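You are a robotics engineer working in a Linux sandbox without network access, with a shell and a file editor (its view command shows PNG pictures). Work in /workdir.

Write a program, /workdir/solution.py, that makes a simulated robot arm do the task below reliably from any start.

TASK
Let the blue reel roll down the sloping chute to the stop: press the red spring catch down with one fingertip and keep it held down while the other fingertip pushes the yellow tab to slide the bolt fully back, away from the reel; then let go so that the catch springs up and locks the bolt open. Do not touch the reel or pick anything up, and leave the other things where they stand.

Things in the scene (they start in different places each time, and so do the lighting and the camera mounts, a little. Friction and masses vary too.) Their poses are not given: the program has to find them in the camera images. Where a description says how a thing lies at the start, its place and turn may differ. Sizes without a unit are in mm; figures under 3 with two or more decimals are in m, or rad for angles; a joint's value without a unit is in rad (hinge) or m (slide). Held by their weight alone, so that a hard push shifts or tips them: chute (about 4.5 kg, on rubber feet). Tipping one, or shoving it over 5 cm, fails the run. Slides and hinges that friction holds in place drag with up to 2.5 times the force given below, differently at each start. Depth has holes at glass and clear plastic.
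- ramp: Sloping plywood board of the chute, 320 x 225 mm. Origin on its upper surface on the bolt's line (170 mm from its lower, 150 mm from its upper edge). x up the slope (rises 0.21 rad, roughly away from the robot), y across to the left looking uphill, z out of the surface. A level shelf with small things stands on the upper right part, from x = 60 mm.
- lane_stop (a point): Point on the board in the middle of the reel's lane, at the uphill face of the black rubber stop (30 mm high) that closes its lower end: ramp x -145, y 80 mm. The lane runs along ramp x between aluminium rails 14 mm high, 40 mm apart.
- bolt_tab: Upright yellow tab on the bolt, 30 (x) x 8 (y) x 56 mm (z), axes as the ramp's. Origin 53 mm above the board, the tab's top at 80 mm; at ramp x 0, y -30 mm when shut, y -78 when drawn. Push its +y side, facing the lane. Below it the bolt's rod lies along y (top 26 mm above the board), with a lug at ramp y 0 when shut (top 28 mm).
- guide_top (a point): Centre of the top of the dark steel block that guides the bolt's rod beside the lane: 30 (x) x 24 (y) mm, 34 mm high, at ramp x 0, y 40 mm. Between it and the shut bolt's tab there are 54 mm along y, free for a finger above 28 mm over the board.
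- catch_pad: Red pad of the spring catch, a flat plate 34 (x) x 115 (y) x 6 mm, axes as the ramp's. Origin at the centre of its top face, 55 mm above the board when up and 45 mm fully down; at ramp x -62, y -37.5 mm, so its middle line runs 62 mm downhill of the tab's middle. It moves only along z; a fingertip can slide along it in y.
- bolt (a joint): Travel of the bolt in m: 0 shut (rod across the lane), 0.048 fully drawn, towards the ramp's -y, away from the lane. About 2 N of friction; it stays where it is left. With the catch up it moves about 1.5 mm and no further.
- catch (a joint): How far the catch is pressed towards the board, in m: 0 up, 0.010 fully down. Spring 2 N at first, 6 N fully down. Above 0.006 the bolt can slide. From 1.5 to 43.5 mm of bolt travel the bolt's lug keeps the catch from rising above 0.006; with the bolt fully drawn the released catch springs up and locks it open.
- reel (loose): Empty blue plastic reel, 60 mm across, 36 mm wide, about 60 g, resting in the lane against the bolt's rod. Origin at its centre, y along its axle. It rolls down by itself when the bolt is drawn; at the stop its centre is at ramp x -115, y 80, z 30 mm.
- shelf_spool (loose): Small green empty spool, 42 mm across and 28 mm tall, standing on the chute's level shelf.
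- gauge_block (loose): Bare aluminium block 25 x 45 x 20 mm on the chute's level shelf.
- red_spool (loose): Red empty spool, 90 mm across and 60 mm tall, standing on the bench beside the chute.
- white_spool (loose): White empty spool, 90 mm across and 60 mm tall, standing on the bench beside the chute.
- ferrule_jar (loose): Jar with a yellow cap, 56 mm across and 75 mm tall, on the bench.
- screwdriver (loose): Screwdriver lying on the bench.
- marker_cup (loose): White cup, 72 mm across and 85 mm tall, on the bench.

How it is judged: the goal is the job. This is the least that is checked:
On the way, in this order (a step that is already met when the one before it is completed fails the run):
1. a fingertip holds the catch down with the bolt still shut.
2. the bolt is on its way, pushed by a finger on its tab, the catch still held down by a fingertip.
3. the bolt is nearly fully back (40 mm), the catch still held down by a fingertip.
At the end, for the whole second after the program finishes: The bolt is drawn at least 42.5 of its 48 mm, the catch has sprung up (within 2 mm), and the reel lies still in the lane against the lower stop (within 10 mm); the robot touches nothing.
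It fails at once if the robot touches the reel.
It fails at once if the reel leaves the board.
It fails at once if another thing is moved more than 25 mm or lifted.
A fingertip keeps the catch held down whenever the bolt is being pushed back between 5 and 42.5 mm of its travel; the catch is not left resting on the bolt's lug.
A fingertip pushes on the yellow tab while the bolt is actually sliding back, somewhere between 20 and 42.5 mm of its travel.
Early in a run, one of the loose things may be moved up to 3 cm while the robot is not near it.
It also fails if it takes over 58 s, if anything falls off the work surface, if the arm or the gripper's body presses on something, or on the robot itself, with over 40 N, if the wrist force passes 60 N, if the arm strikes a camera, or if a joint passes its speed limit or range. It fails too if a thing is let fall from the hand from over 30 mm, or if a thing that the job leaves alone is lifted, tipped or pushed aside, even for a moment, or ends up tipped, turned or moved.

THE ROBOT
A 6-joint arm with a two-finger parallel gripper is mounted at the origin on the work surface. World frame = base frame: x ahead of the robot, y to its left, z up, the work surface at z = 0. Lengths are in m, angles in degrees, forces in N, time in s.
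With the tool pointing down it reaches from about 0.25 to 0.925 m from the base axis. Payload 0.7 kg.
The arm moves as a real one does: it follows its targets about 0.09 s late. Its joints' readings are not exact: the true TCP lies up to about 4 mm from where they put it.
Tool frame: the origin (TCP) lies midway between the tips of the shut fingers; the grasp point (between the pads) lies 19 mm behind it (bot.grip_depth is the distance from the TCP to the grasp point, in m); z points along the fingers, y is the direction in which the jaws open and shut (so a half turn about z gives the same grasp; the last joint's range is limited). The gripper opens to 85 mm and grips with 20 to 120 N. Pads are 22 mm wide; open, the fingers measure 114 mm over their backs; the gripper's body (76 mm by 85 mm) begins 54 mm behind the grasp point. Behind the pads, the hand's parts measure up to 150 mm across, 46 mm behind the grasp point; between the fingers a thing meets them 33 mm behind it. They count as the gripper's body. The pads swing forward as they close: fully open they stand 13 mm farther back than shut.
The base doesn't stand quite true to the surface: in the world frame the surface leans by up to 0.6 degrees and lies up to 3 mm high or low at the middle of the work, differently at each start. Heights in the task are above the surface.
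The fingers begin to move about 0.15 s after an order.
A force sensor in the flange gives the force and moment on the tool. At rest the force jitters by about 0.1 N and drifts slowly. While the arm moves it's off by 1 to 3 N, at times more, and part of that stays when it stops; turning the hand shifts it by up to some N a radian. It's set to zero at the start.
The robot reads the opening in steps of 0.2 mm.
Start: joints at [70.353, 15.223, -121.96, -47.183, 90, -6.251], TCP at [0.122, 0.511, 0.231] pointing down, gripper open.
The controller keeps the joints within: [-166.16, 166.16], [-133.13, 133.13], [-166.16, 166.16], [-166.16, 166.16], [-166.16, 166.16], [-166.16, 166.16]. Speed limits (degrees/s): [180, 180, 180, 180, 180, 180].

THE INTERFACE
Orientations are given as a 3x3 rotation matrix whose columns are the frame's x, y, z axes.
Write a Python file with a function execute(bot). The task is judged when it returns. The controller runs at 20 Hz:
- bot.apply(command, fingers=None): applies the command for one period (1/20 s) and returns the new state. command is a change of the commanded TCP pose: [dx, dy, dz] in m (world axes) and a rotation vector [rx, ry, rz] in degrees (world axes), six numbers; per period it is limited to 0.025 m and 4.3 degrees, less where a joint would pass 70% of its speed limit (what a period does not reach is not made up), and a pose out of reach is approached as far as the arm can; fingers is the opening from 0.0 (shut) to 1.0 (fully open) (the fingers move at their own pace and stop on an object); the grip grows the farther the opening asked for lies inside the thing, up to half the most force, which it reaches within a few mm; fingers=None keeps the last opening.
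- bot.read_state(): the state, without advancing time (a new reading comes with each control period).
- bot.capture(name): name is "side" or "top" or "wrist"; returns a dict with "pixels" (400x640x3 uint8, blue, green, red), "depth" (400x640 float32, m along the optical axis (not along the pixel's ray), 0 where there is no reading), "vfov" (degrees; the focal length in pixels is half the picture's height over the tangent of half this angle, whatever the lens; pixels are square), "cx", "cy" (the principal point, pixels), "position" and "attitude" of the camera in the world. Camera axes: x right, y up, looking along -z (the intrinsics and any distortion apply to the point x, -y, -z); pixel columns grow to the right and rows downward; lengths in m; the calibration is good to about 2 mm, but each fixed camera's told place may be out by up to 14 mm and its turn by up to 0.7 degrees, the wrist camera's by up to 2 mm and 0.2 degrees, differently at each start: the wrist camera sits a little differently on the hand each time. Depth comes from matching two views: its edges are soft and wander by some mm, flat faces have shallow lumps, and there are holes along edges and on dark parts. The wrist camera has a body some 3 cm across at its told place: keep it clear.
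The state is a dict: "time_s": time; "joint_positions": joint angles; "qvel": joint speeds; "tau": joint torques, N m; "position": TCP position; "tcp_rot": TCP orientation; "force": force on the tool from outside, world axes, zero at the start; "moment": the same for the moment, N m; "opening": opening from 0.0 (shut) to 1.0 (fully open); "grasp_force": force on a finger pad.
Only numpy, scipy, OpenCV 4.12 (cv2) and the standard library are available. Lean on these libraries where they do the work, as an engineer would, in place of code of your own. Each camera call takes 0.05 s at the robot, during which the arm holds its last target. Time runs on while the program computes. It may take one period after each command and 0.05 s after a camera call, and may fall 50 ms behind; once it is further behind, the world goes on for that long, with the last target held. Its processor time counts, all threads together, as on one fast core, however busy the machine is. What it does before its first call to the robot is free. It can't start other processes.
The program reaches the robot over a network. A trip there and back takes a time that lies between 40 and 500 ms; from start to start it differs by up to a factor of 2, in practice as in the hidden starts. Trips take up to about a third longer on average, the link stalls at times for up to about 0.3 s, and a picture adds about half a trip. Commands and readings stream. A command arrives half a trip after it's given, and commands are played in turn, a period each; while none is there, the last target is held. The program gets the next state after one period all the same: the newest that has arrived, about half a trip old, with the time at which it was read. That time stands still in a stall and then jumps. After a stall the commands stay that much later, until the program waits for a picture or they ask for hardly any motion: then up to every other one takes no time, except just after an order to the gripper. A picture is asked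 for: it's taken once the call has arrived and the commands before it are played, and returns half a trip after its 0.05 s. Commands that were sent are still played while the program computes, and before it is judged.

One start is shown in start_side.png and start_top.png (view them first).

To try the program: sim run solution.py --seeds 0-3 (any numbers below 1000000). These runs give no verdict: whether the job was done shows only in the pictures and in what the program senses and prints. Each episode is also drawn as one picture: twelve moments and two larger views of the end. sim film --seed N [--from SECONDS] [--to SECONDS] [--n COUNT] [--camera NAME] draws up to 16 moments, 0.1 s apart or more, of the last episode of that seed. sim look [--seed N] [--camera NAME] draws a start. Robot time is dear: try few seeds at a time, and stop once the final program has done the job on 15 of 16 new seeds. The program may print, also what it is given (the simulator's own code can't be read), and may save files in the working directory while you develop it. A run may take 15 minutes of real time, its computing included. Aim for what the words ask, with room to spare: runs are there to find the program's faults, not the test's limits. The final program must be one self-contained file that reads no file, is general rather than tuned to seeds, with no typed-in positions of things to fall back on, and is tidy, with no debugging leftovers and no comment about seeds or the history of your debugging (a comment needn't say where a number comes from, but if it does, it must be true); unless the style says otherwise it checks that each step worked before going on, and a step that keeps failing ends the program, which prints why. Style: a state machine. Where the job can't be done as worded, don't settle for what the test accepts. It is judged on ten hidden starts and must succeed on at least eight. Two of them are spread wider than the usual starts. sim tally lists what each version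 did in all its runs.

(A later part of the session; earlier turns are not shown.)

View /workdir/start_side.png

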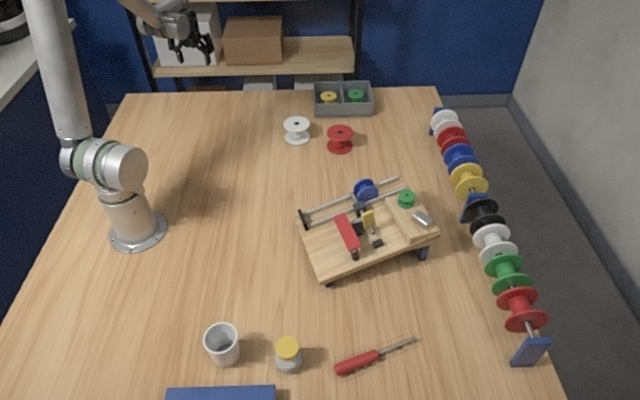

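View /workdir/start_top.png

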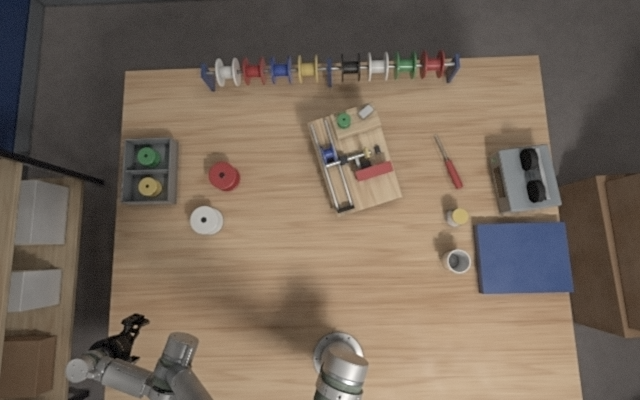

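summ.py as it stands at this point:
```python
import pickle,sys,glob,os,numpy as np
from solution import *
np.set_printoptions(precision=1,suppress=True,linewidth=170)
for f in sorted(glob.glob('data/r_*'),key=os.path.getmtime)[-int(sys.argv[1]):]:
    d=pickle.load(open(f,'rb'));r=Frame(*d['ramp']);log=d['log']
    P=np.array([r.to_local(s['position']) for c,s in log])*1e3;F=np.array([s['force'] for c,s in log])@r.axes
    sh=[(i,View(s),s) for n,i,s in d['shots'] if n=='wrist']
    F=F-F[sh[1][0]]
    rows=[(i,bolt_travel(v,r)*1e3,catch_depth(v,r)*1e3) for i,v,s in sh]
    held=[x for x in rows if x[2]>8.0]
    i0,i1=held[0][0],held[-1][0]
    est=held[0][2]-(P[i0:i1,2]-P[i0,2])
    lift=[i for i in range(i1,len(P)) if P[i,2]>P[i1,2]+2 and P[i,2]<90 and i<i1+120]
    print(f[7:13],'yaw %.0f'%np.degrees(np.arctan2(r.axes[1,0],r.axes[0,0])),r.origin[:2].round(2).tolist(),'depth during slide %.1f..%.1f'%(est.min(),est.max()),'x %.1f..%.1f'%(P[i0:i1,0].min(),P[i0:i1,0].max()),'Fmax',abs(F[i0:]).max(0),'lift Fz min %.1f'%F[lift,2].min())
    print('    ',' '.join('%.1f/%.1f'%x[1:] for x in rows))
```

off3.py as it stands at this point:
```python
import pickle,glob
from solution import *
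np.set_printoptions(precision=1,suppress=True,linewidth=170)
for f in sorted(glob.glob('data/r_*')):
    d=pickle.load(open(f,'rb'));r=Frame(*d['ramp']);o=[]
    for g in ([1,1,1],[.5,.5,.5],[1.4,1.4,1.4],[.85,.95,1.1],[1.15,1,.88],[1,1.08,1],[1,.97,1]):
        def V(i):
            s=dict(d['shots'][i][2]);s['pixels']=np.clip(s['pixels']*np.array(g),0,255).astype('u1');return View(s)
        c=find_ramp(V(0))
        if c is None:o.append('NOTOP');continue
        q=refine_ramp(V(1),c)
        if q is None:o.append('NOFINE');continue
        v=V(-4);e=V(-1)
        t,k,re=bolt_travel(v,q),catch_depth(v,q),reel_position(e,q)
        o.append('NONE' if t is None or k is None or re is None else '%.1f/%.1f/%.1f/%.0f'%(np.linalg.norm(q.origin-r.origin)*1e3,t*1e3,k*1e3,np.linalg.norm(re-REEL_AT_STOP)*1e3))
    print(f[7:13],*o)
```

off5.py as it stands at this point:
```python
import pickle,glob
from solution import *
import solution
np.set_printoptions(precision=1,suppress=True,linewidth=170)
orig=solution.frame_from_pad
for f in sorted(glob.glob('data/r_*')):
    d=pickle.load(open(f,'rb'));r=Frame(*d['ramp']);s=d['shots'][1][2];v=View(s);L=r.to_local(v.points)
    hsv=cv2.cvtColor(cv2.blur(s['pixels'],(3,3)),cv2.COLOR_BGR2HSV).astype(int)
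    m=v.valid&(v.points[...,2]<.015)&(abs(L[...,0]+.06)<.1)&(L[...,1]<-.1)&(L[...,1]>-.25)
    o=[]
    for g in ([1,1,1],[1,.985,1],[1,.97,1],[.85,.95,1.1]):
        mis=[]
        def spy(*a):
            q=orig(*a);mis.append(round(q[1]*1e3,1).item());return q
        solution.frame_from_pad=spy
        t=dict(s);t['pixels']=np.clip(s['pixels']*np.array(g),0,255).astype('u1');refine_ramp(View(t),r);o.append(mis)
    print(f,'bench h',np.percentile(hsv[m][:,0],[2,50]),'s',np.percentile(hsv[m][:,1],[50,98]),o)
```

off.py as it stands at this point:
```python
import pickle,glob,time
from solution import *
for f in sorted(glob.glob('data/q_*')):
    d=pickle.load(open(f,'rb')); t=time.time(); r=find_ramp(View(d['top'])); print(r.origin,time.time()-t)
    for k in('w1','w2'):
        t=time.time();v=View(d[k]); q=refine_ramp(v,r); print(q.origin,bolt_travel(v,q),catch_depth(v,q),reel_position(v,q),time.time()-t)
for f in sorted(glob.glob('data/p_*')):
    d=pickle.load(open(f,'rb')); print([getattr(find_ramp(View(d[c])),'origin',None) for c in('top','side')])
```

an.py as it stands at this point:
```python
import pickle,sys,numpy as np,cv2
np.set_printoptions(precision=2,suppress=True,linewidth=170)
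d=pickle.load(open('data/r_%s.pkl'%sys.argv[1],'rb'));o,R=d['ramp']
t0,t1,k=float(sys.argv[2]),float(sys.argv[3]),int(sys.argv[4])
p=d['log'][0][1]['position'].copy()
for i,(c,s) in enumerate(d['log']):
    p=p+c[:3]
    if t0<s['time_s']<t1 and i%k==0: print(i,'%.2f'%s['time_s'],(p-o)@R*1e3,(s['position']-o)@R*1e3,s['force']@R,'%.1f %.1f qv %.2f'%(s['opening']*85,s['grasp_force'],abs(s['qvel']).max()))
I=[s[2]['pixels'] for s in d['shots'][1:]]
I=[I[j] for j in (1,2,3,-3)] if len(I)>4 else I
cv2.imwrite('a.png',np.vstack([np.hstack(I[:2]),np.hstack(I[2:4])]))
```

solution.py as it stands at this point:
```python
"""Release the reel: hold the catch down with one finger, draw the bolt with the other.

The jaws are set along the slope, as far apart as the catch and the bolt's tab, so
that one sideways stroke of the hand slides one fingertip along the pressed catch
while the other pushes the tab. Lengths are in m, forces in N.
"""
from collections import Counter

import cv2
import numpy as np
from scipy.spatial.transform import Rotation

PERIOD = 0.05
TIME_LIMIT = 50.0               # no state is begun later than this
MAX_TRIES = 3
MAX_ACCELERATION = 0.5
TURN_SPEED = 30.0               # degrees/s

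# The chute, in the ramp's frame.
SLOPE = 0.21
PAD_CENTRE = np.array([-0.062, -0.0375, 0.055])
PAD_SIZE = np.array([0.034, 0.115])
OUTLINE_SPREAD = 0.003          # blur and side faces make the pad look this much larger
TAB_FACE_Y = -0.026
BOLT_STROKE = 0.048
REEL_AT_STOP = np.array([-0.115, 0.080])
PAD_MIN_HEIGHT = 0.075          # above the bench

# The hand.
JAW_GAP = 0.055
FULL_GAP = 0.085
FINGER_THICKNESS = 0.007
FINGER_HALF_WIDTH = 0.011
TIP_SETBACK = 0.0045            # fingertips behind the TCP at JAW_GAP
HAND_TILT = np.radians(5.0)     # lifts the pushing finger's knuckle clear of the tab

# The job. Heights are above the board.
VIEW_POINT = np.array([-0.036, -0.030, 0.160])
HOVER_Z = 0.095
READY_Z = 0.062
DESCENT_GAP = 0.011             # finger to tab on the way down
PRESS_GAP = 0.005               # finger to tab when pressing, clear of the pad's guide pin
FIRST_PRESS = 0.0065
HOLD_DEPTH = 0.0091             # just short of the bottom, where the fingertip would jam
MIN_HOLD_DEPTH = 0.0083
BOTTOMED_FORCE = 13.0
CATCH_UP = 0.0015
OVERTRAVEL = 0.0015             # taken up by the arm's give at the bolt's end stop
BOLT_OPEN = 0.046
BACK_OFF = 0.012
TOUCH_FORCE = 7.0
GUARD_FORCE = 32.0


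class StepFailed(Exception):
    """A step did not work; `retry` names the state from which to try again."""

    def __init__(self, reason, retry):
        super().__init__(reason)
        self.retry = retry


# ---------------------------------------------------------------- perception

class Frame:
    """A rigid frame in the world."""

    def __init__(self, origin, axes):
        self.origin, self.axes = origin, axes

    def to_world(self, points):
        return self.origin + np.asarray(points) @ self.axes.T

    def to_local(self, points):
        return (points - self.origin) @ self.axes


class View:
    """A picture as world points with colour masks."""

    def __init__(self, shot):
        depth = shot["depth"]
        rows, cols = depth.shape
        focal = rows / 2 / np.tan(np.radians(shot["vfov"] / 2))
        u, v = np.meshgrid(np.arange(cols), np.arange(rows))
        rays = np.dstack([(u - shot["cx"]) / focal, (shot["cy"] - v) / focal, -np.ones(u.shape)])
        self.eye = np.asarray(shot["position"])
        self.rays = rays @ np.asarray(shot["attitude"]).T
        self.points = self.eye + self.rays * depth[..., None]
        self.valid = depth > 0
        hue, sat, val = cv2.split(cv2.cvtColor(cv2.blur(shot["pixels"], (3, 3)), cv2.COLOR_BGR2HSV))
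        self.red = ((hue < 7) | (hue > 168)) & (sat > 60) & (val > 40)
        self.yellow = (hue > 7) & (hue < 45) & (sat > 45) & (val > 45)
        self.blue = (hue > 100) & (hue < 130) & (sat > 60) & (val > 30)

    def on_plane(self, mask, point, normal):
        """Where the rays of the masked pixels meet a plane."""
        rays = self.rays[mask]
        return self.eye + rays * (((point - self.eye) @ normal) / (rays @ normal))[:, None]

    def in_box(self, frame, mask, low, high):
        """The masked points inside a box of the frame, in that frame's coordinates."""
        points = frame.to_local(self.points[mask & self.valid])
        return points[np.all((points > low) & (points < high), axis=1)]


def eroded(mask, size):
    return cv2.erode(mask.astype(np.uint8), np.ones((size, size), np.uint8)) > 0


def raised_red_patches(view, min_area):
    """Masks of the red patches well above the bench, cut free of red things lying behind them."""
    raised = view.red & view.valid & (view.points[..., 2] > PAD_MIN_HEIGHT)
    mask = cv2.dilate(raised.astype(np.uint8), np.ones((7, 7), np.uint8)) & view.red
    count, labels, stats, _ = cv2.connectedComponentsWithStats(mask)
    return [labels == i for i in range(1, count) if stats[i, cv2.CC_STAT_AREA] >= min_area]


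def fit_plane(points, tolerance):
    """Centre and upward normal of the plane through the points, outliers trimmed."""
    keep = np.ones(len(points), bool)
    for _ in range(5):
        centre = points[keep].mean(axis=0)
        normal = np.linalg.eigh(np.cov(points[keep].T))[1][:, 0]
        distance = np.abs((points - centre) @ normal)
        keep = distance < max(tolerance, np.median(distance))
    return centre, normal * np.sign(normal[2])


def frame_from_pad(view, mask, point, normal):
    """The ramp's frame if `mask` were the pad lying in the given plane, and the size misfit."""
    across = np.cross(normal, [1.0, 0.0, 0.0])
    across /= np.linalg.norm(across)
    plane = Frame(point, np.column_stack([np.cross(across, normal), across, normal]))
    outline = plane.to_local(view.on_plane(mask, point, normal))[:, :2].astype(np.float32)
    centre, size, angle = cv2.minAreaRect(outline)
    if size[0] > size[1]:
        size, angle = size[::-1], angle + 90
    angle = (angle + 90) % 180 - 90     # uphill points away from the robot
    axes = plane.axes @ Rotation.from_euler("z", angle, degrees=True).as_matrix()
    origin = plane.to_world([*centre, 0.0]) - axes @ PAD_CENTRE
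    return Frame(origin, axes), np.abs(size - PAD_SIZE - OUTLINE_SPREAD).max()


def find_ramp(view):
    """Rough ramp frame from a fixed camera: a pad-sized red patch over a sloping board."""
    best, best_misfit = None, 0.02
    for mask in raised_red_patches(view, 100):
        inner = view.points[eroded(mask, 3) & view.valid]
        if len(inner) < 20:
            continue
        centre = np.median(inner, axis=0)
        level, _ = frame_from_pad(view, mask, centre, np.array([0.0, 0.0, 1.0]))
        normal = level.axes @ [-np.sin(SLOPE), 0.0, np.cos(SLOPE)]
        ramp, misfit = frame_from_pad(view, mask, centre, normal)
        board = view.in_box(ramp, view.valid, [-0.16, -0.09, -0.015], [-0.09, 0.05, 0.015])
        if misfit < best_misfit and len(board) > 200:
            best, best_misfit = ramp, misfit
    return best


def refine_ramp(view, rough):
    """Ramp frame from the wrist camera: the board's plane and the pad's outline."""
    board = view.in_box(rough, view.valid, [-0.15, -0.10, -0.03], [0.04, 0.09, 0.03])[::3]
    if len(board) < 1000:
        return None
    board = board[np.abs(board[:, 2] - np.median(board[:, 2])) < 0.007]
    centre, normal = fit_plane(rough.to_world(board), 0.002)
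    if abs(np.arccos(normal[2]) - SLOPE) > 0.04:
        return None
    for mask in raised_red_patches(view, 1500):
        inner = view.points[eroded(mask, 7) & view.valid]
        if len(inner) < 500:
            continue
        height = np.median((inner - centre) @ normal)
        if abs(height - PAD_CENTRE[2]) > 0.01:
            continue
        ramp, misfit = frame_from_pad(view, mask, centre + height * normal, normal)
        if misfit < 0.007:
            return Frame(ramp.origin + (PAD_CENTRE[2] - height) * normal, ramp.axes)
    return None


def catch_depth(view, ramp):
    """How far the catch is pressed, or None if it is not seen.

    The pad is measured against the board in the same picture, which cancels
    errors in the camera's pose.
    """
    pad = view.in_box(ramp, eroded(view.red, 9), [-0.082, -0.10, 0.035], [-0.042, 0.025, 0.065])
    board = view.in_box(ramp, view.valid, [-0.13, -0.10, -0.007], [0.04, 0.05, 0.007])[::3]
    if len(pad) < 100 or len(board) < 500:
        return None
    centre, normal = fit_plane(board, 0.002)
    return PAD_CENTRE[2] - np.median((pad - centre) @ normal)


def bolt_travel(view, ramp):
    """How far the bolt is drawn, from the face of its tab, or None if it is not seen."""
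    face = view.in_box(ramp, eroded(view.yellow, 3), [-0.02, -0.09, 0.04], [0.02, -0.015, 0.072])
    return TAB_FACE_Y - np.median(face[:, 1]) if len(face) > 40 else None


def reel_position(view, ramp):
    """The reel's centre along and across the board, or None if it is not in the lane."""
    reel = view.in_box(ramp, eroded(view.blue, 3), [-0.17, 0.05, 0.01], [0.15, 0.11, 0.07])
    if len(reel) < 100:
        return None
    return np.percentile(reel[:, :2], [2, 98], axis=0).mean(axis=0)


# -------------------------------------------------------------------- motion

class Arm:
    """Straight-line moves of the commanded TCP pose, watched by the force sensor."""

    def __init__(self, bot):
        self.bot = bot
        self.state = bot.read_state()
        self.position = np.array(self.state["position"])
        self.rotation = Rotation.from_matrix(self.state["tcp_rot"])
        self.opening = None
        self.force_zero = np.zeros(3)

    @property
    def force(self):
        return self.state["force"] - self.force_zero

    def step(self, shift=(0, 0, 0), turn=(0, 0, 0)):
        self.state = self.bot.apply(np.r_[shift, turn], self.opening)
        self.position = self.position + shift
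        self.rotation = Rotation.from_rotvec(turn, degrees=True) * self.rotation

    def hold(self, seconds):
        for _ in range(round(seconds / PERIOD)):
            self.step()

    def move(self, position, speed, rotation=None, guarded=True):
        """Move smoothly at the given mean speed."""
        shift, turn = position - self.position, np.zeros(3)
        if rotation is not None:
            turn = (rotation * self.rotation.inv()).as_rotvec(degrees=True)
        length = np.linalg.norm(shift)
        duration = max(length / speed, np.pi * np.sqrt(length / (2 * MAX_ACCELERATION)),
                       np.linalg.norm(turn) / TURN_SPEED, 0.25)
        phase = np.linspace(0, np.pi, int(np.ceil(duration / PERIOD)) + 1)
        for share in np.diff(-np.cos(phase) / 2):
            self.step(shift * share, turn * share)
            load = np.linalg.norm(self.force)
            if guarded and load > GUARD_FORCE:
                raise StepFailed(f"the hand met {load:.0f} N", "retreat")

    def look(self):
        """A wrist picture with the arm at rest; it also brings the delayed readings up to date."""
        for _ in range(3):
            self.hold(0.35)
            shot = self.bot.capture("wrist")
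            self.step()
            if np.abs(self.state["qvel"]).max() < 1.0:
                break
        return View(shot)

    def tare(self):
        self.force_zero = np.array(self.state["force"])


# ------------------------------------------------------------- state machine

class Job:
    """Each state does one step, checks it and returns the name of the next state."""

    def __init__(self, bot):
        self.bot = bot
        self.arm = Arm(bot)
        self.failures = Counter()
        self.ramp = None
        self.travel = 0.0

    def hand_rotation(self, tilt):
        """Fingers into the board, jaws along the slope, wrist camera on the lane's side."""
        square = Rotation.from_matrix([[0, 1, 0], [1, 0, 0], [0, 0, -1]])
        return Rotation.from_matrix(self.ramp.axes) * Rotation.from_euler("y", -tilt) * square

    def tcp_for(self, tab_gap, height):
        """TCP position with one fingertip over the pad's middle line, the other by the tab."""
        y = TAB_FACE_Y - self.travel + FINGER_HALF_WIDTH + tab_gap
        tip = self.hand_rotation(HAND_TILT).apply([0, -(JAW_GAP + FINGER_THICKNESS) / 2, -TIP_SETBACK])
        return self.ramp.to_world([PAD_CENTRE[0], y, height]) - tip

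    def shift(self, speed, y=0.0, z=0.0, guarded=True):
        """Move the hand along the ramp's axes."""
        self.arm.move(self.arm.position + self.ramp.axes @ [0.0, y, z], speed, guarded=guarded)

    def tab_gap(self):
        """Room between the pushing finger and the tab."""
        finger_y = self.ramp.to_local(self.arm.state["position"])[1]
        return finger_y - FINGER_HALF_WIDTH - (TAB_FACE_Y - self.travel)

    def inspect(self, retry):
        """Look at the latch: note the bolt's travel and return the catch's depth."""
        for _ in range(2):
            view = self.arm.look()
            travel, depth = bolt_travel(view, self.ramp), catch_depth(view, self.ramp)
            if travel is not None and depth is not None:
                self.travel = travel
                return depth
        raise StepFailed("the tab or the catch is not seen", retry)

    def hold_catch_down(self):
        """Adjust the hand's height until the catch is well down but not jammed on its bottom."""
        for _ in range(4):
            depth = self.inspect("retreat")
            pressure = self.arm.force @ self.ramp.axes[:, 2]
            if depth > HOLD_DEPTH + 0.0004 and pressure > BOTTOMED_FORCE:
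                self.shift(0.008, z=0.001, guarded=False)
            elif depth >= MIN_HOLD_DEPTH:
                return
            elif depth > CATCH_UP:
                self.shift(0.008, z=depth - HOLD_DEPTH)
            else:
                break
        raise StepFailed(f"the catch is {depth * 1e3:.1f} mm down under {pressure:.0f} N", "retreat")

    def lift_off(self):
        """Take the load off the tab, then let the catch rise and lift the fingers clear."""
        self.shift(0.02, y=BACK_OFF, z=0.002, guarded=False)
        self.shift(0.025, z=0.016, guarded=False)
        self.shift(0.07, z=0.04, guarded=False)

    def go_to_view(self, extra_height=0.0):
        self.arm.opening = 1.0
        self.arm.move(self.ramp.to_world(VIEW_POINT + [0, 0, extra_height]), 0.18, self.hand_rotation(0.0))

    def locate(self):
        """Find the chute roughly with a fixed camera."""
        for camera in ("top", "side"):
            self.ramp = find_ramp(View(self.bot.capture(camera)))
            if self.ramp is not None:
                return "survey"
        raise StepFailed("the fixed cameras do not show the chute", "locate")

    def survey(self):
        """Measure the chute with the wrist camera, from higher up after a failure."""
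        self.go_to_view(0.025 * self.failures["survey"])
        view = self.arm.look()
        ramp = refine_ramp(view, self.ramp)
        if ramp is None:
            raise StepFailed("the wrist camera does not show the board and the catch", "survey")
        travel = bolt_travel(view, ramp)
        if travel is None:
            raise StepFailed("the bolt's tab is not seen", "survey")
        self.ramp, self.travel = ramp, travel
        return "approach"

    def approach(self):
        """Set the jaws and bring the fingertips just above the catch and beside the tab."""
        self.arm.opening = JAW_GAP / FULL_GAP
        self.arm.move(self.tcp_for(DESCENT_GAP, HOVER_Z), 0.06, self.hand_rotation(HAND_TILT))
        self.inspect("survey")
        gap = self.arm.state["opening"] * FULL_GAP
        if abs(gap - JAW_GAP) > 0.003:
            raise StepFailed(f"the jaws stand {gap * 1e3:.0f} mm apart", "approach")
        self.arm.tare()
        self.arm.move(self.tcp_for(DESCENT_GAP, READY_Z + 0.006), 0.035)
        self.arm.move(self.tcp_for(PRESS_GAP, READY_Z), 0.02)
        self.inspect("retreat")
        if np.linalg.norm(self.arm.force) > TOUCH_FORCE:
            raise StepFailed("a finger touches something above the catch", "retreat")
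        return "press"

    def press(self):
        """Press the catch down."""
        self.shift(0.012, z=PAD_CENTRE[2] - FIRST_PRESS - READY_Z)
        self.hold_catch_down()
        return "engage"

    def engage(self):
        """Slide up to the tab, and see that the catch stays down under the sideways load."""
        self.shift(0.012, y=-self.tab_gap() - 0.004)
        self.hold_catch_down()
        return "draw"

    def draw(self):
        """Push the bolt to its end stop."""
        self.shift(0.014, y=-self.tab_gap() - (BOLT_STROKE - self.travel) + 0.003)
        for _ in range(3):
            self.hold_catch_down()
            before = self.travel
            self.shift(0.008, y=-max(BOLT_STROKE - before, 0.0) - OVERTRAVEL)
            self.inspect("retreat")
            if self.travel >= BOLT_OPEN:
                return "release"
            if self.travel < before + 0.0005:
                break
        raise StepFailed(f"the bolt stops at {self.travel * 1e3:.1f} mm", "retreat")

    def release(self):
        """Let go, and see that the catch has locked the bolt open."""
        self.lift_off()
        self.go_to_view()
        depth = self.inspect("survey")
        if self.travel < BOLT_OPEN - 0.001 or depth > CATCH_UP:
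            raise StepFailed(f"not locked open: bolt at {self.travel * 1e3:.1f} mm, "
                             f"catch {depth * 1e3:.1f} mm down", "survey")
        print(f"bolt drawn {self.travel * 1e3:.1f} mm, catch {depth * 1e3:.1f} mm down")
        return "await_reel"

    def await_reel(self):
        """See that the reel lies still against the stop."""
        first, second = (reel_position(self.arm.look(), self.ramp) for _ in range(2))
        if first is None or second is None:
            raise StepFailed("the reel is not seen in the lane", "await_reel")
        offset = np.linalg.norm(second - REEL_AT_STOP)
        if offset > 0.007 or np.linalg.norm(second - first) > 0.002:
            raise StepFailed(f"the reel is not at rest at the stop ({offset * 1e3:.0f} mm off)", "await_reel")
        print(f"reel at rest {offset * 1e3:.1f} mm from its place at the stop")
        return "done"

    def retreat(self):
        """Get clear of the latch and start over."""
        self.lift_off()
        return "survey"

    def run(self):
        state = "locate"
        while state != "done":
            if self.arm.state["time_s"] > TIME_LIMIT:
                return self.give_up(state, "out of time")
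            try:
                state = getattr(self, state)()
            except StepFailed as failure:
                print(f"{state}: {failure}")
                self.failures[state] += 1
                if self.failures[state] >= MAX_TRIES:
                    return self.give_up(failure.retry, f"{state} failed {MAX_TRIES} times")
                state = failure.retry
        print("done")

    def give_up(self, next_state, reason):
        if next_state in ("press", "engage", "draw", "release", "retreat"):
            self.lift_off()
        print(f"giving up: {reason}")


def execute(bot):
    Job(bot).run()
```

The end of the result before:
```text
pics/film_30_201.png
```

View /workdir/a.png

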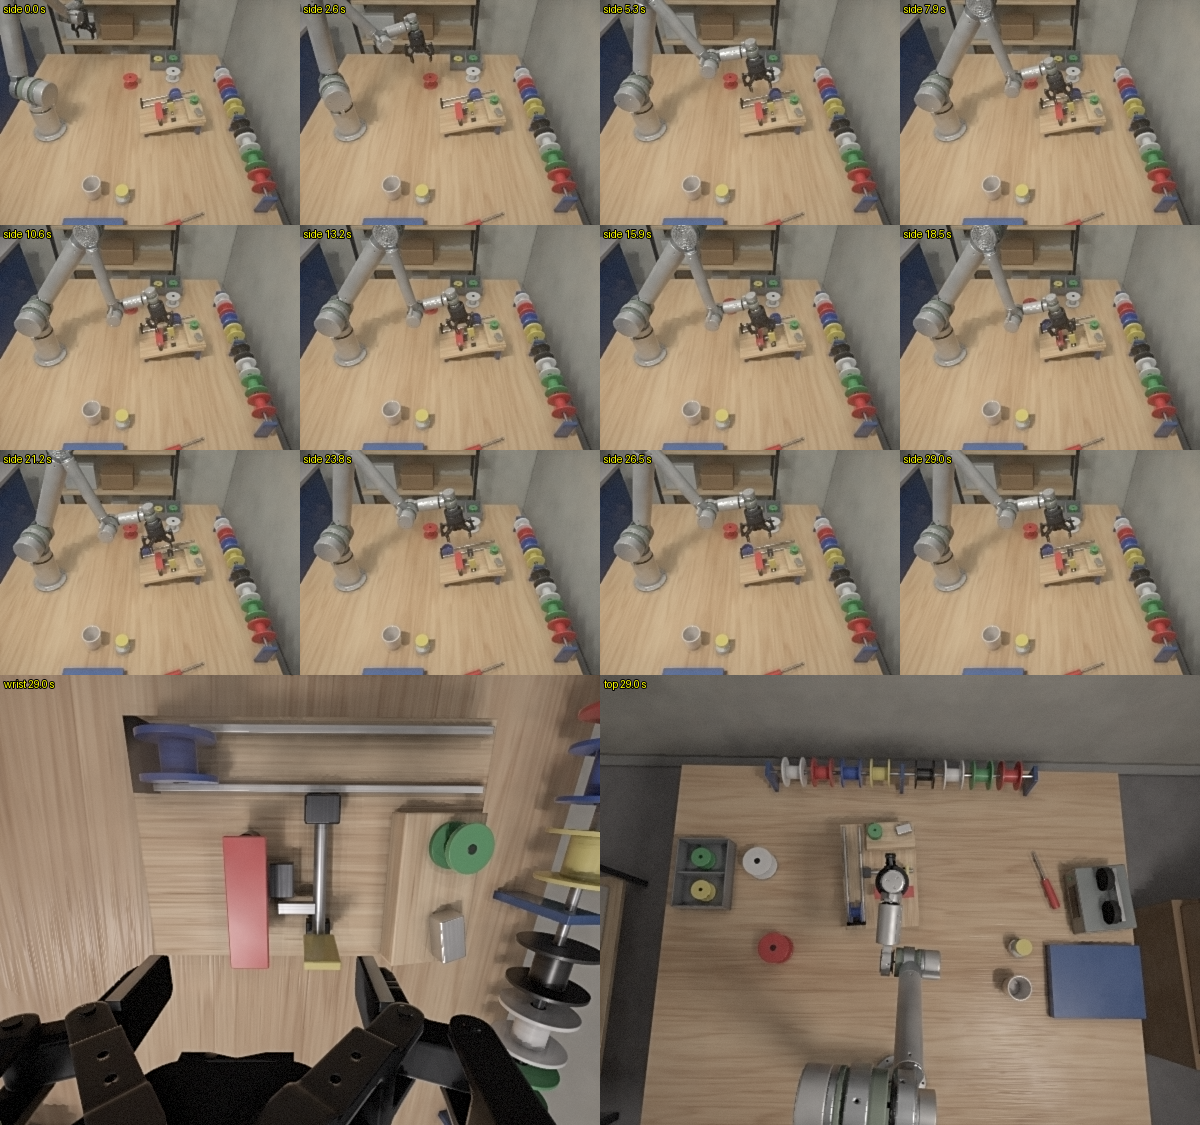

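```bash
cd /workdir; cat solution.py wrap.py > dev.py; sim run dev.py --seeds 201 | tee o.txt; T=$(grep tag o.txt | awk '{print $2}'); python3 summ.py 1; python3 - <<E
import pickle
from solution import *
d=pickle.load(open('data/r_$T.pkl','rb'));r=Frame(*d['ramp']);I=[]
for i in (1,-1):
    s=d['shots'][i][2];v=View(s);L=r.to_local(v.points);hsv=cv2.cvtColor(cv2.blur(s['pixels'],(3,3)),cv2.COLOR_BGR2HSV)
    m=v.valid&np.all(abs(L-PAD_CENTRE)<[.014,.054,.004],-1);print('pad',np.percentile(hsv[m],[0,1,10,50,99],axis=0).T)
    m=v.valid&np.all(abs(L-[-.115,.08,.05])<[.03,.02,.015],-1)
    if m.any():print('reel',np.percentile(hsv[m],[1,10,50,99],axis=0).T)
    I.append(np.hstack([s['pixels'],np.dstack([v.blue*255,v.valid*60,v.red*255]).astype('u1')]))
cv2.imwrite('a.png',np.vstack(I))
E
```

View /workdir/a.png

```text
seed 201: ran (29.03 s)
  peaks (forces smoothed over 0.04 s; joint_speed as a share of its limit): {'wrist_N': 10.29, 'joint_speed': 0.24}
  printed:
    bolt drawn 49.1 mm, catch -0.2 mm down
    await_reel: the reel is not at rest at the stop (9 mm off)
    await_reel: the reel is not at rest at the stop (9 mm off)
    await_reel: the reel is not at rest at the stop (9 mm off)
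    giving up: await_reel failed 3 times
    tag 0.3199
seed 201 drawn, picture: /workdir/pics/film_31_201.png
1 run
0.3199 yaw 4 [0.62, 0.07] depth during slide 8.6..8.7 x -30.4..-30.2 Fmax [2.6 8.4 5.8] lift Fz min -2.2
     1.3/-0.2 1.2/-0.1 1.2/-0.2 1.3/8.7 1.3/8.7 4.6/8.7 46.5/8.6 49.0/8.6 49.1/-0.2 49.4/-0.2 49.3/-0.2 49.3/-0.2 49.2/-0.2 49.4/-0.2 49.3/-0.2
pad [[  0.     0.     0.     0.     2.  ]
 [ 55.    56.15  63.    81.   115.  ]
 [162.   178.   184.   199.   216.  ]]
pad [[  0.     0.     0.     0.     2.  ]
 [ 57.    58.27  66.    88.   119.  ]
 [163.   173.   181.   194.   212.  ]]
reel [[114.   115.   118.   165.  ]
 [ 25.    37.    72.   117.98]
 [ 71.    79.    94.   132.  ]]
```

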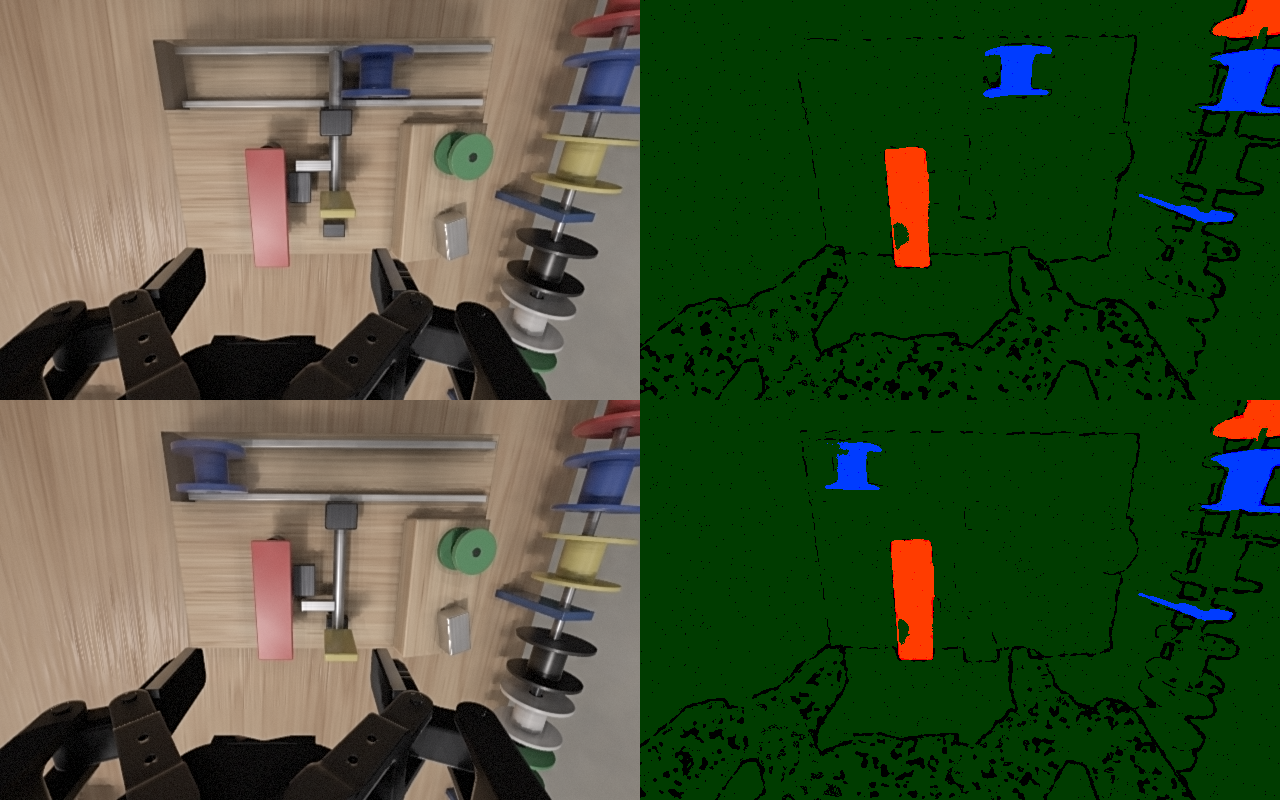

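```bash
cd /workdir; python3 - <<'E'
s=open('solution.py').read()
def rep(a,b):
    global s
    assert s.count(a)==1,a
    s=s.replace(a,b)
rep("        self.red = ((hue < 7) | (hue > 168)) & (sat > 60) & (val > 40)\n","        chroma = sat * (val / 255)      # glare washes colours out but leaves their hue\n        self.red = ((hue < 7) | (hue > 168)) & (sat > 35) & (chroma > 22)\n")
rep("(hue < 130) & (sat > 60) & (val > 30)","(hue < 145) & (sat > 20) & (val > 30)")
rep("[-0.17, 0.05, 0.01], [0.15, 0.11, 0.07]","[-0.17, 0.055, 0.036], [0.15, 0.11, 0.07]")
rep("""    \"\"\"The reel's centre along and across the board, or None if it is not in the lane.""","""    \"\"\"The reel's x and y, from its part above the stop, or None if it is not in the lane.""")
open('solution.py','w').write(s)
E
python3 off3.py; python3 off5.py; python3 summ.py 8; python3 off.py
```

```text
0.3120 0.5/48.2/9.2/1 1.1/47.8/9.2/1 0.1/48.1/9.2/1 0.1/48.0/9.2/1 1.1/47.7/9.2/1 0.1/48.2/9.2/1 0.8/47.6/9.2/1
0.3123 0.7/48.6/9.3/1 1.4/48.3/9.3/1 0.5/49.0/9.3/2 0.5/48.7/9.3/2 1.6/48.2/9.3/0 0.4/48.8/9.3/2 1.0/48.8/9.3/1
0.3163 0.4/48.8/10.0/2 1.1/48.6/10.0/3 0.1/48.8/9.9/2 0.1/48.7/9.9/3 1.0/48.4/9.9/2 0.2/49.0/9.9/3 0.8/48.3/10.0/2
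0.3182 0.4/48.3/8.7/0 0.7/48.2/8.7/2 0.1/48.3/8.7/1 0.3/48.4/8.7/2 1.1/47.5/8.7/1 0.3/48.6/8.7/0 0.7/48.6/8.7/0
0.3199 0.4/49.3/-0.2/5 1.3/48.4/-0.2/5 0.2/49.1/-0.2/5 1.0/50.2/-0.2/10 0.8/49.3/-0.2/2 2.7/51.9/-0.2/8 1.0/48.5/-0.2/5
0.3200 0.8/47.9/9.7/1 0.5/48.4/9.7/4 0.3/48.2/9.7/2 0.8/47.9/9.7/3 0.8/48.1/9.7/1 0.3/48.8/9.7/3 0.3/48.5/9.7/3
0.3296 0.5/48.6/9.7/0 1.0/48.4/9.7/2 0.1/48.6/9.7/1 0.2/48.5/9.7/1 1.5/48.6/9.7/2 0.2/48.8/9.7/1 0.9/48.0/9.7/1
0.3486 0.9/48.1/8.5/3 1.7/48.6/8.5/3 0.7/48.2/8.5/3 0.4/48.4/8.5/3 1.3/48.1/8.5/2 0.3/48.4/8.5/3 1.0/48.5/8.5/3
data/r_0.3120.pkl bench h [13. 13.] s [73. 80.] [[2.5], [2.0], [0.7], [3.9]]
data/r_0.3123.pkl bench h [13. 15.] s [73. 81.] [[1.8], [0.8], [1.0], [2.8]]
data/r_0.3163.pkl bench h [14. 15.] s [70. 79.] [[1.6], [1.4], [0.5], [3.1]]
data/r_0.3182.pkl bench h [13. 15.] s [77. 90.] [[1.4], [0.4], [0.4], [3.1]]
data/r_0.3199.pkl bench h [14. 15.] s [71. 79.] [[1.7], [1.7], [0.6], [2.7]]
data/r_0.3200.pkl bench h [13. 15.] s [74. 88.] [[1.5], [0.8], [1.7], [2.3]]
data/r_0.3296.pkl bench h [12. 13.] s [76. 84.] [[1.6], [0.6], [0.5], [3.6]]
data/r_0.3486.pkl bench h [12. 13.] s [71. 80.] [[3.3], [1.4], [1.0], [3.4]]
0.3296 yaw -19 [0.61, -0.09] depth during slide 9.1..9.9 x -31.4..-26.9 Fmax [ 6.5 12.6  8.7] lift Fz min -1.6
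     1.1/0.1 0.5/0.2 0.8/0.2 0.9/7.6 1.0/9.9 4.1/9.3 47.1/9.7 48.6/9.7 48.8/0.2 48.4/0.1 48.3/0.1
0.3123 yaw 18 [0.67, 0.11] depth during slide 9.0..9.9 x -30.4..-28.1 Fmax [ 5.9 10.9  9.1] lift Fz min -1.6
     0.8/0.1 0.5/0.1 0.6/0.2 0.7/7.6 0.7/9.9 0.9/9.4 46.0/9.2 48.6/9.3 48.6/0.0 48.5/0.0 48.8/0.0
0.3120 yaw -16 [0.59, -0.07] depth during slide 8.7..9.2 x -31.1..-26.7 Fmax [ 6.1 14.1  7.6] lift Fz min -1.3
     0.5/0.0 0.4/-0.0 0.5/-0.0 0.4/9.2 2.5/8.8 46.0/9.2 48.2/9.2 48.0/-0.0 47.8/-0.0 47.6/0.0
0.3200 yaw 4 [0.58, -0.01] depth during slide 9.1..9.8 x -30.5..-29.9 Fmax [ 2.8 12.  10.3] lift Fz min -1.6
     0.6/-0.2 0.5/-0.4 0.4/-0.3 0.7/7.8 0.6/9.2 1.8/9.2 46.4/9.7 48.5/9.7 48.8/-0.4 48.6/-0.3 48.3/-0.3
0.3163 yaw -8 [0.6, 0.14] depth during slide 7.5..9.9 x -31.2..-27.3 Fmax [ 7.  14.8 12.9] lift Fz min -1.1
     1.1/-0.0 1.2/-0.1 1.1/-0.1 0.9/8.5 2.8/7.7 2.7/7.9 2.8/8.9 43.6/9.9 48.8/9.9 48.7/-0.0 48.8/-0.0 49.0/-0.0
0.3182 yaw -16 [0.59, 0.04] depth during slide 7.9..9.1 x -31.2..-26.3 Fmax [ 5.4 12.4  7. ] lift Fz min -1.9
     0.3/-0.2 0.7/-0.2 0.6/-0.2 0.4/9.0 4.9/8.1 4.8/8.6 48.2/8.8 48.3/8.7 48.5/-0.3 48.6/-0.3 48.7/-0.3
0.3486 yaw -5 [0.68, -0.13] depth during slide 8.3..9.2 x -30.5..-28.9 Fmax [ 5.2 13.1 10.3] lift Fz min -2.6
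     -0.5/0.0 0.5/0.1 0.1/0.1 0.1/5.2 0.0/9.2 0.6/8.5 45.8/8.4 48.1/8.5 48.0/0.0 48.0/0.0 48.1/-0.1
0.3199 yaw 4 [0.62, 0.07] depth during slide 8.6..8.7 x -30.4..-30.2 Fmax [2.6 8.4 5.8] lift Fz min -2.2
     1.3/-0.2 1.2/-0.2 1.2/-0.2 1.3/8.7 1.3/8.7 4.6/8.7 46.5/8.6 49.0/8.6 49.1/-0.2 49.4/-0.2 49.3/-0.2 49.3/-0.2 49.2/-0.2 49.4/-0.2 49.3/-0.2
[ 0.62354296 -0.09056334  0.09350997] 0.07185983657836914
[ 0.61082375 -0.08771779  0.0876755 ] 0.00029849862051089734 0.00021148150746633926 [0.03072751 0.08052886] 0.039713382720947266
[ 0.61121211 -0.08700999  0.0877827 ] 0.00110164702048407 0.0002055768276165576 [0.03059112 0.07986502] 0.038428306579589844
[0.66455116 0.13029839 0.0767979 ] 0.03554797172546387
[0.66587427 0.11440685 0.08339366] 0.0009580967284615154 0.0001177064222426874 [0.02992627 0.07921407] 0.03705859184265137
[0.66574109 0.11445131 0.08343365] 0.0010729763335366634 0.00011548452927569869 [0.030015   0.07912664] 0.038465023040771484
[array([ 0.62354296, -0.09056334,  0.09350997]), array([ 0.6097521 , -0.08680544,  0.0800808 ])]
[array([0.66455116, 0.13029839, 0.0767979 ]), array([0.67620958, 0.1150759 , 0.0668024 ])]
```

```bash
cd /workdir; sim run solution.py --seeds 300-307 | grep -v 'printed:'
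```

```text
seed 300: ran (26.52 s)
  peaks (forces smoothed over 0.04 s; joint_speed as a share of its limit): {'wrist_N': 13.95, 'joint_speed': 0.23}
    bolt drawn 48.6 mm, catch -0.2 mm down
    reel at rest 2.5 mm from its place at the stop
    done
seed 301: ran (54.02 s)
  peaks (forces smoothed over 0.04 s; joint_speed as a share of its limit): {'wrist_N': 28.71, 'joint_speed': 0.29}
    engage: the catch is 9.9 mm down under 20 N
    engage: the catch is 9.9 mm down under 19 N
    engage: the catch is 9.9 mm down under 18 N
    giving up: engage failed 3 times
seed 302: ran (28.44 s)
  peaks (forces smoothed over 0.04 s; joint_speed as a share of its limit): {'wrist_N': 11.01, 'joint_speed': 0.23}
    bolt drawn 48.5 mm, catch -0.0 mm down
    reel at rest 2.9 mm from its place at the stop
    done
seed 303: ran (25.38 s)
  peaks (forces smoothed over 0.04 s; joint_speed as a share of its limit): {'wrist_N': 14.87, 'joint_speed': 0.22}
    bolt drawn 48.5 mm, catch -0.2 mm down
    reel at rest 1.2 mm from its place at the stop
    done
seed 304: ran (24.61 s)
  peaks (forces smoothed over 0.04 s; joint_speed as a share of its limit): {'wrist_N': 15.77, 'joint_speed': 0.21}
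    bolt drawn 48.7 mm, catch 0.2 mm down
    reel at rest 1.1 mm from its place at the stop
    done
seed 305: ran (27.62 s)
  peaks (forces smoothed over 0.04 s; joint_speed as a share of its limit): {'wrist_N': 12.86, 'joint_speed': 0.25}
    bolt drawn 49.0 mm, catch -0.1 mm down
    reel at rest 0.8 mm from its place at the stop
    done
seed 306: ran (25.82 s)
  peaks (forces smoothed over 0.04 s; joint_speed as a share of its limit): {'wrist_N': 14.88, 'joint_speed': 0.27}
    bolt drawn 48.5 mm, catch 0.1 mm down
    reel at rest 0.5 mm from its place at the stop
    done
seed 307: ran (26.08 s)
  peaks (forces smoothed over 0.04 s; joint_speed as a share of its limit): {'wrist_N': 14.97, 'joint_speed': 0.26}
    bolt drawn 48.9 mm, catch -0.0 mm down
    reel at rest 2.5 mm from its place at the stop
    done
seed 300 drawn, picture: /workdir/pics/film_39_300.png
seed 301 drawn, picture: /workdir/pics/film_39_301.png
seed 302 drawn, picture: /workdir/pics/film_39_302.png
seed 303 drawn, picture: /workdir/pics/film_39_303.png
seed 304 drawn, picture: /workdir/pics/film_39_304.png
seed 305 drawn, picture: /workdir/pics/film_39_305.png
seed 306 drawn, picture: /workdir/pics/film_39_306.png
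seed 307 drawn, picture: /workdir/pics/film_39_307.png
8 run
```

```bash
cd /workdir; cat solution.py wrap.py > dev.py; sim run dev.py --seeds 301 > o.txt; T=$(grep tag o.txt | awk '{print $2}'); echo $T; python3 summ.py 1; python3 an.py $T 8 23 3
```

```text
0.3217
0.3217 yaw 16 [0.64, -0.12] depth during slide -105.8..10.6 x -36.0..-29.2 Fmax [13.2 11.  24.4] lift Fz min -1.1
     -1.0/-0.3 -1.3/-0.2 -1.1/-0.3 -1.1/8.6 -1.0/9.9 -0.9/9.9 -0.9/10.0 -1.0/9.9 -1.1/-0.3 -1.1/-0.2 -1.0/-0.3 -0.9/8.5 -0.8/9.9 -0.9/9.9 -0.8/9.9 -0.9/9.9 -1.1/-0.3 -1.3/-0.2 -0.8/-0.3 -0.9/8.5 -0.9/9.9 -0.9/9.9 -0.8/9.9 -0.8/9.9
138 8.51 [-30.85  -3.19  92.89] [-30.57  -3.03  93.52] [ 2.01 -0.42 -0.9 ] 55.0 0.0 qv 0.16
141 8.66 [-30.85  -3.16  89.19] [-30.57  -3.03  93.52] [ 1.71 -0.31 -0.75] 55.0 0.0 qv 0.16
144 8.81 [-30.85  -3.1   82.28] [-30.57  -3.03  93.52] [ 2.19 -0.46 -0.77] 55.0 0.0 qv 0.15
147 8.97 [-30.85  -3.03  74.48] [-30.45  -3.07  93.57] [ 1.93 -1.12 -0.72] 55.0 0.0 qv 2.47
150 9.11 [-30.85  -2.98  68.42] [-30.22  -2.81  90.06] [ 1.22 -1.72 -0.33] 55.0 0.0 qv 5.75
153 9.27 [-30.85  -2.96  66.15] [-30.41  -2.62  81.97] [ 1.58 -1.01  0.09] 55.0 0.0 qv 7.72
156 9.42 [-30.84  -4.46  64.65] [-30.6   -2.43  73.83] [ 2.33 -1.11 -0.67] 55.0 0.0 qv 7.09
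159 9.57 [-30.81  -7.46  61.65] [-30.87  -2.29  67.9 ] [ 2.62 -1.1  -0.17] 55.0 0.0 qv 3.65
162 9.72 [-30.8   -8.96  60.15] [-30.99  -2.35  66.  ] [ 2.27 -0.96 -0.34] 55.0 0.0 qv 0.87
165 9.87 [-30.8   -8.96  60.15] [-31.51  -2.29  63.97] [ 1.92 -0.69 -0.04] 55.0 0.0 qv 3.20
168 10.01 [-30.8   -8.96  60.15] [-30.77  -3.5   60.72] [ 2.43 -1.35 -0.82] 55.0 0.0 qv 3.29
171 10.73 [-30.8   -8.96  60.08] [-30.65  -8.68  60.36] [ 2.26 -0.07 -0.73] 55.0 0.0 qv 0.24
174 10.88 [-30.8   -8.96  59.16] [-30.63  -8.69  60.37] [ 2.11 -0.18 -0.51] 55.0 0.0 qv 0.14
177 11.04 [-30.8   -8.96  57.29] [-30.61  -8.7   60.38] [ 2.03 -0.45 -0.91] 55.0 0.0 qv 0.13
180 11.19 [-30.8   -8.96  54.77] [-30.6   -8.71  60.39] [ 1.78 -0.57 -0.98] 55.0 0.0 qv 0.66
183 11.33 [-30.8   -8.96  52.02] [-30.32  -8.93  60.32] [ 1.27 -0.88 -0.41] 55.0 0.0 qv 1.40
186 11.49 [-30.8   -8.96  49.5 ] [-30.6   -9.1   57.97] [ 2.39 -0.64 -0.67] 55.0 0.0 qv 2.48
189 11.63 [-30.8   -8.96  47.63] [-30.62  -9.46  55.46] [ 3.11 -0.31  1.38] 55.0 0.7 qv 2.50
192 11.78 [-30.8   -8.96  46.71] [-30.71  -9.7   52.78] [2.46 1.38 2.57] 55.0 1.2 qv 2.54
195 11.94 [-30.8   -8.96  46.65] [-30.82  -9.99  50.22] [3.17 2.03 2.45] 55.0 1.7 qv 2.21
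198 12.09 [-30.8   -8.96  46.65] [-30.89 -10.14  48.45] [3.54 2.31 3.14] 55.0 2.1 qv 1.23
201 12.82 [-30.8   -8.96  46.65] [-30.73  -9.66  47.39] [ 0.78 -4.5   4.1 ] 55.0 2.3 qv 0.22
204 12.96 [-30.79  -9.77  46.65] [-30.71  -9.63  47.37] [ 0.76 -4.72  4.07] 55.0 2.3 qv 0.20
207 13.11 [-30.77 -11.88  46.65] [-30.71  -9.6   47.36] [ 0.06 -5.1   3.78] 55.0 2.3 qv 0.08
210 13.26 [-30.75 -14.49  46.65] [-30.71  -9.6   47.36] [ 0.22 -5.35  4.29] 55.0 2.3 qv 0.17
213 13.41 [-30.73 -16.6   46.65] [-30.62  -9.67  47.27] [-0.72 -4.34  4.75] 55.0 2.3 qv 0.52
216 13.56 [-30.72 -17.41  46.65] [-30.53  -9.82  46.44] [-2.87 -1.18  5.7 ] 55.0 2.5 qv 2.03
219 13.71 [-30.72 -17.41  46.65] [-30.33 -10.    45.82] [-7.24  3.22 12.22] 55.0 5.9 qv 1.70
222 13.86 [-30.72 -17.41  46.65] [-30.29 -10.22  45.65] [-9.99  8.92 16.14] 55.0 8.3 qv 1.02
225 14.60 [-30.72 -17.41  46.74] [-30.29 -10.27  45.58] [-10.71  10.22  18.45] 55.0 9.2 qv 0.15
228 14.75 [-30.72 -17.41  47.55] [-30.29 -10.27  45.58] [-11.12  10.18  18.43] 55.0 9.2 qv 0.14
231 14.90 [-30.72 -17.41  47.65] [-30.28 -10.27  45.58] [-10.92  10.46  18.17] 55.0 9.2 qv 0.16
234 15.04 [-30.72 -17.41  47.65] [-30.31 -10.26  45.55] [-10.53  10.57  18.51] 55.0 9.5 qv 0.18
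237 15.78 [-30.72 -17.41  47.65] [-30.33 -10.26  45.47] [-10.24  10.54  20.74] 55.0 10.4 qv 0.16
240 15.93 [-30.72 -17.41  48.3 ] [-30.33 -10.26  45.47] [-10.54  10.53  20.61] 55.0 10.4 qv 0.14
243 16.07 [-30.72 -17.41  48.65] [-30.33 -10.26  45.47] [-10.2   10.2   20.76] 55.0 10.4 qv 0.19
246 16.23 [-30.72 -17.41  48.65] [-30.33 -10.26  45.47] [-10.02  10.44  20.7 ] 55.0 10.4 qv 0.30
249 16.38 [-30.72 -17.41  48.65] [-30.4  -10.22  45.4 ] [-9.21  9.9  21.86] 55.0 11.1 qv 0.15
252 17.12 [-30.72 -17.41  48.99] [-30.38 -10.25  45.36] [-10.4   10.59  23.14] 55.0 11.6 qv 0.14
255 17.27 [-30.72 -17.41  49.65] [-30.38 -10.25  45.36] [-10.22  10.24  23.22] 55.0 11.6 qv 0.17
258 17.43 [-30.72 -17.41  49.65] [-30.38 -10.25  45.36] [-10.02  10.25  22.78] 55.0 11.6 qv 0.06
261 17.57 [-30.72 -17.41  49.65] [-30.42 -10.21  45.37] [-9.09  9.5  22.06] 55.0 11.2 qv 0.68
264 18.31 [-30.72 -17.41  49.74] [-30.43 -10.15  45.45] [-8.15  9.01 19.36] 55.0 9.6 qv 0.19
267 18.46 [-30.72 -17.41  50.55] [-30.43 -10.16  45.45] [-8.17  8.65 19.35] 55.0 9.6 qv 0.10
270 18.60 [-30.73 -16.72  50.76] [-30.43 -10.16  45.45] [-7.88  8.39 19.15] 55.0 9.6 qv 0.26
273 18.76 [-30.76 -13.53  51.29] [-30.45 -10.14  45.5 ] [-7.05  8.1  17.77] 55.0 8.7 qv 0.98
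276 18.90 [-30.79  -9.28  52.  ] [-30.5  -10.09  45.68] [-3.94  7.14 11.59] 55.0 5.7 qv 0.76
279 19.05 [-30.82  -6.09  52.53] [-30.45 -10.11  45.82] [-2.12  4.99  7.67] 55.0 3.8 qv 0.35
282 19.20 [-30.83  -5.41  52.88] [-30.12 -10.33  46.76] [-0.81  1.31  4.81] 55.0 2.3 qv 1.93
285 19.35 [-30.83  -5.41  56.1 ] [-30.07  -9.76  49.65] [ 0.77 -3.77  1.5 ] 55.0 1.8 qv 2.87
288 19.50 [-30.83  -5.41  61.61] [-30.07  -6.76  52.11] [ 1.8  -3.37  1.52] 55.0 1.3 qv 1.97
291 19.66 [-30.83  -5.41  66.63] [-30.23  -5.54  53.37] [ 1.26 -3.45  0.75] 55.0 1.1 qv 1.80
294 19.80 [-30.83  -5.41  68.65] [-30.22  -4.91  56.63] [ 1.81 -1.06 -1.46] 55.0 0.0 qv 6.00
297 19.95 [-30.83  -5.41  73.68] [-30.14  -3.93  61.99] [ 1.53 -2.46 -0.17] 55.0 0.0 qv 5.75
300 20.11 [-30.83  -5.41  86.24] [-29.48  -3.44  67.52] [ 1.6  -0.92 -0.83] 55.0 0.0 qv 3.53
303 20.25 [-30.83  -5.41 100.01] [-29.39  -3.19  69.32] [ 1.75 -1.27 -1.46] 55.0 0.0 qv 2.05
306 20.41 [-30.83  -5.41 108.06] [-30.24  -3.44  74.42] [ 2.   -1.32 -2.72] 55.0 0.0 qv 9.85
309 20.56 [-31.05  -6.45 110.86] [-30.46  -4.39  88.07] [ 0.85 -0.61 -1.62] 55.0 0.0 qv 14.07
312 20.70 [-32.09 -11.43 121.47] [-30.91  -4.6  101.31] [ 1.58 -0.11 -0.19] 55.0 0.0 qv 11.37
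315 20.85 [-33.62 -18.71 136.97] [-31.44  -4.44 108.72] [ 2.27 -1.91 -0.52] 55.0 0.0 qv 3.39
318 21.01 [-35.05 -25.51 151.44] [-32.84  -4.96 110.45] [ 1.21 -0.66 -1.72] 60.8 0.0 qv 16.59
321 21.15 [-35.84 -29.23 159.36] [-33.49 -10.17 120.7 ] [-0.13 -1.39 -1.69] 80.1 0.0 qv 30.27
324 21.30 [-35.89 -29.49 159.93] [-34.66 -17.59 136.65] [ 1.95 -1.24 -0.71] 85.0 0.0 qv 33.45
327 21.44 [-35.89 -29.49 159.93] [-35.62 -24.11 150.79] [ 0.78 -0.61 -0.84] 85.0 0.0 qv 24.81
330 22.18 [-35.89 -29.49 159.93] [-35.68 -29.24 160.58] [ 0.99 -1.28 -0.92] 85.0 0.0 qv 0.16
333 22.34 [-35.7  -28.49 157.39] [-35.64 -29.28 160.61] [ 1.08 -1.11 -1.22] 85.0 0.0 qv 0.09
336 22.48 [-35.14 -25.61 150.15] [-35.63 -29.3  160.62] [ 1.36 -0.97 -1.42] 85.0 0.0 qv 0.08
339 22.64 [-34.3  -21.32 139.33] [-35.63 -29.3  160.63] [ 1.05 -1.37 -1.46] 85.0 0.0 qv 0.14
342 22.78 [-33.31 -16.25 126.57] [-33.7  -30.61 161.6 ] [ 2.49 -1.2   0.92] 74.0 0.0 qv 11.81
345 22.94 [-32.32 -11.18 113.8 ] [-34.6  -28.63 152.67] [ 0.39 -1.64 -0.61] 55.2 0.0 qv 18.28
```

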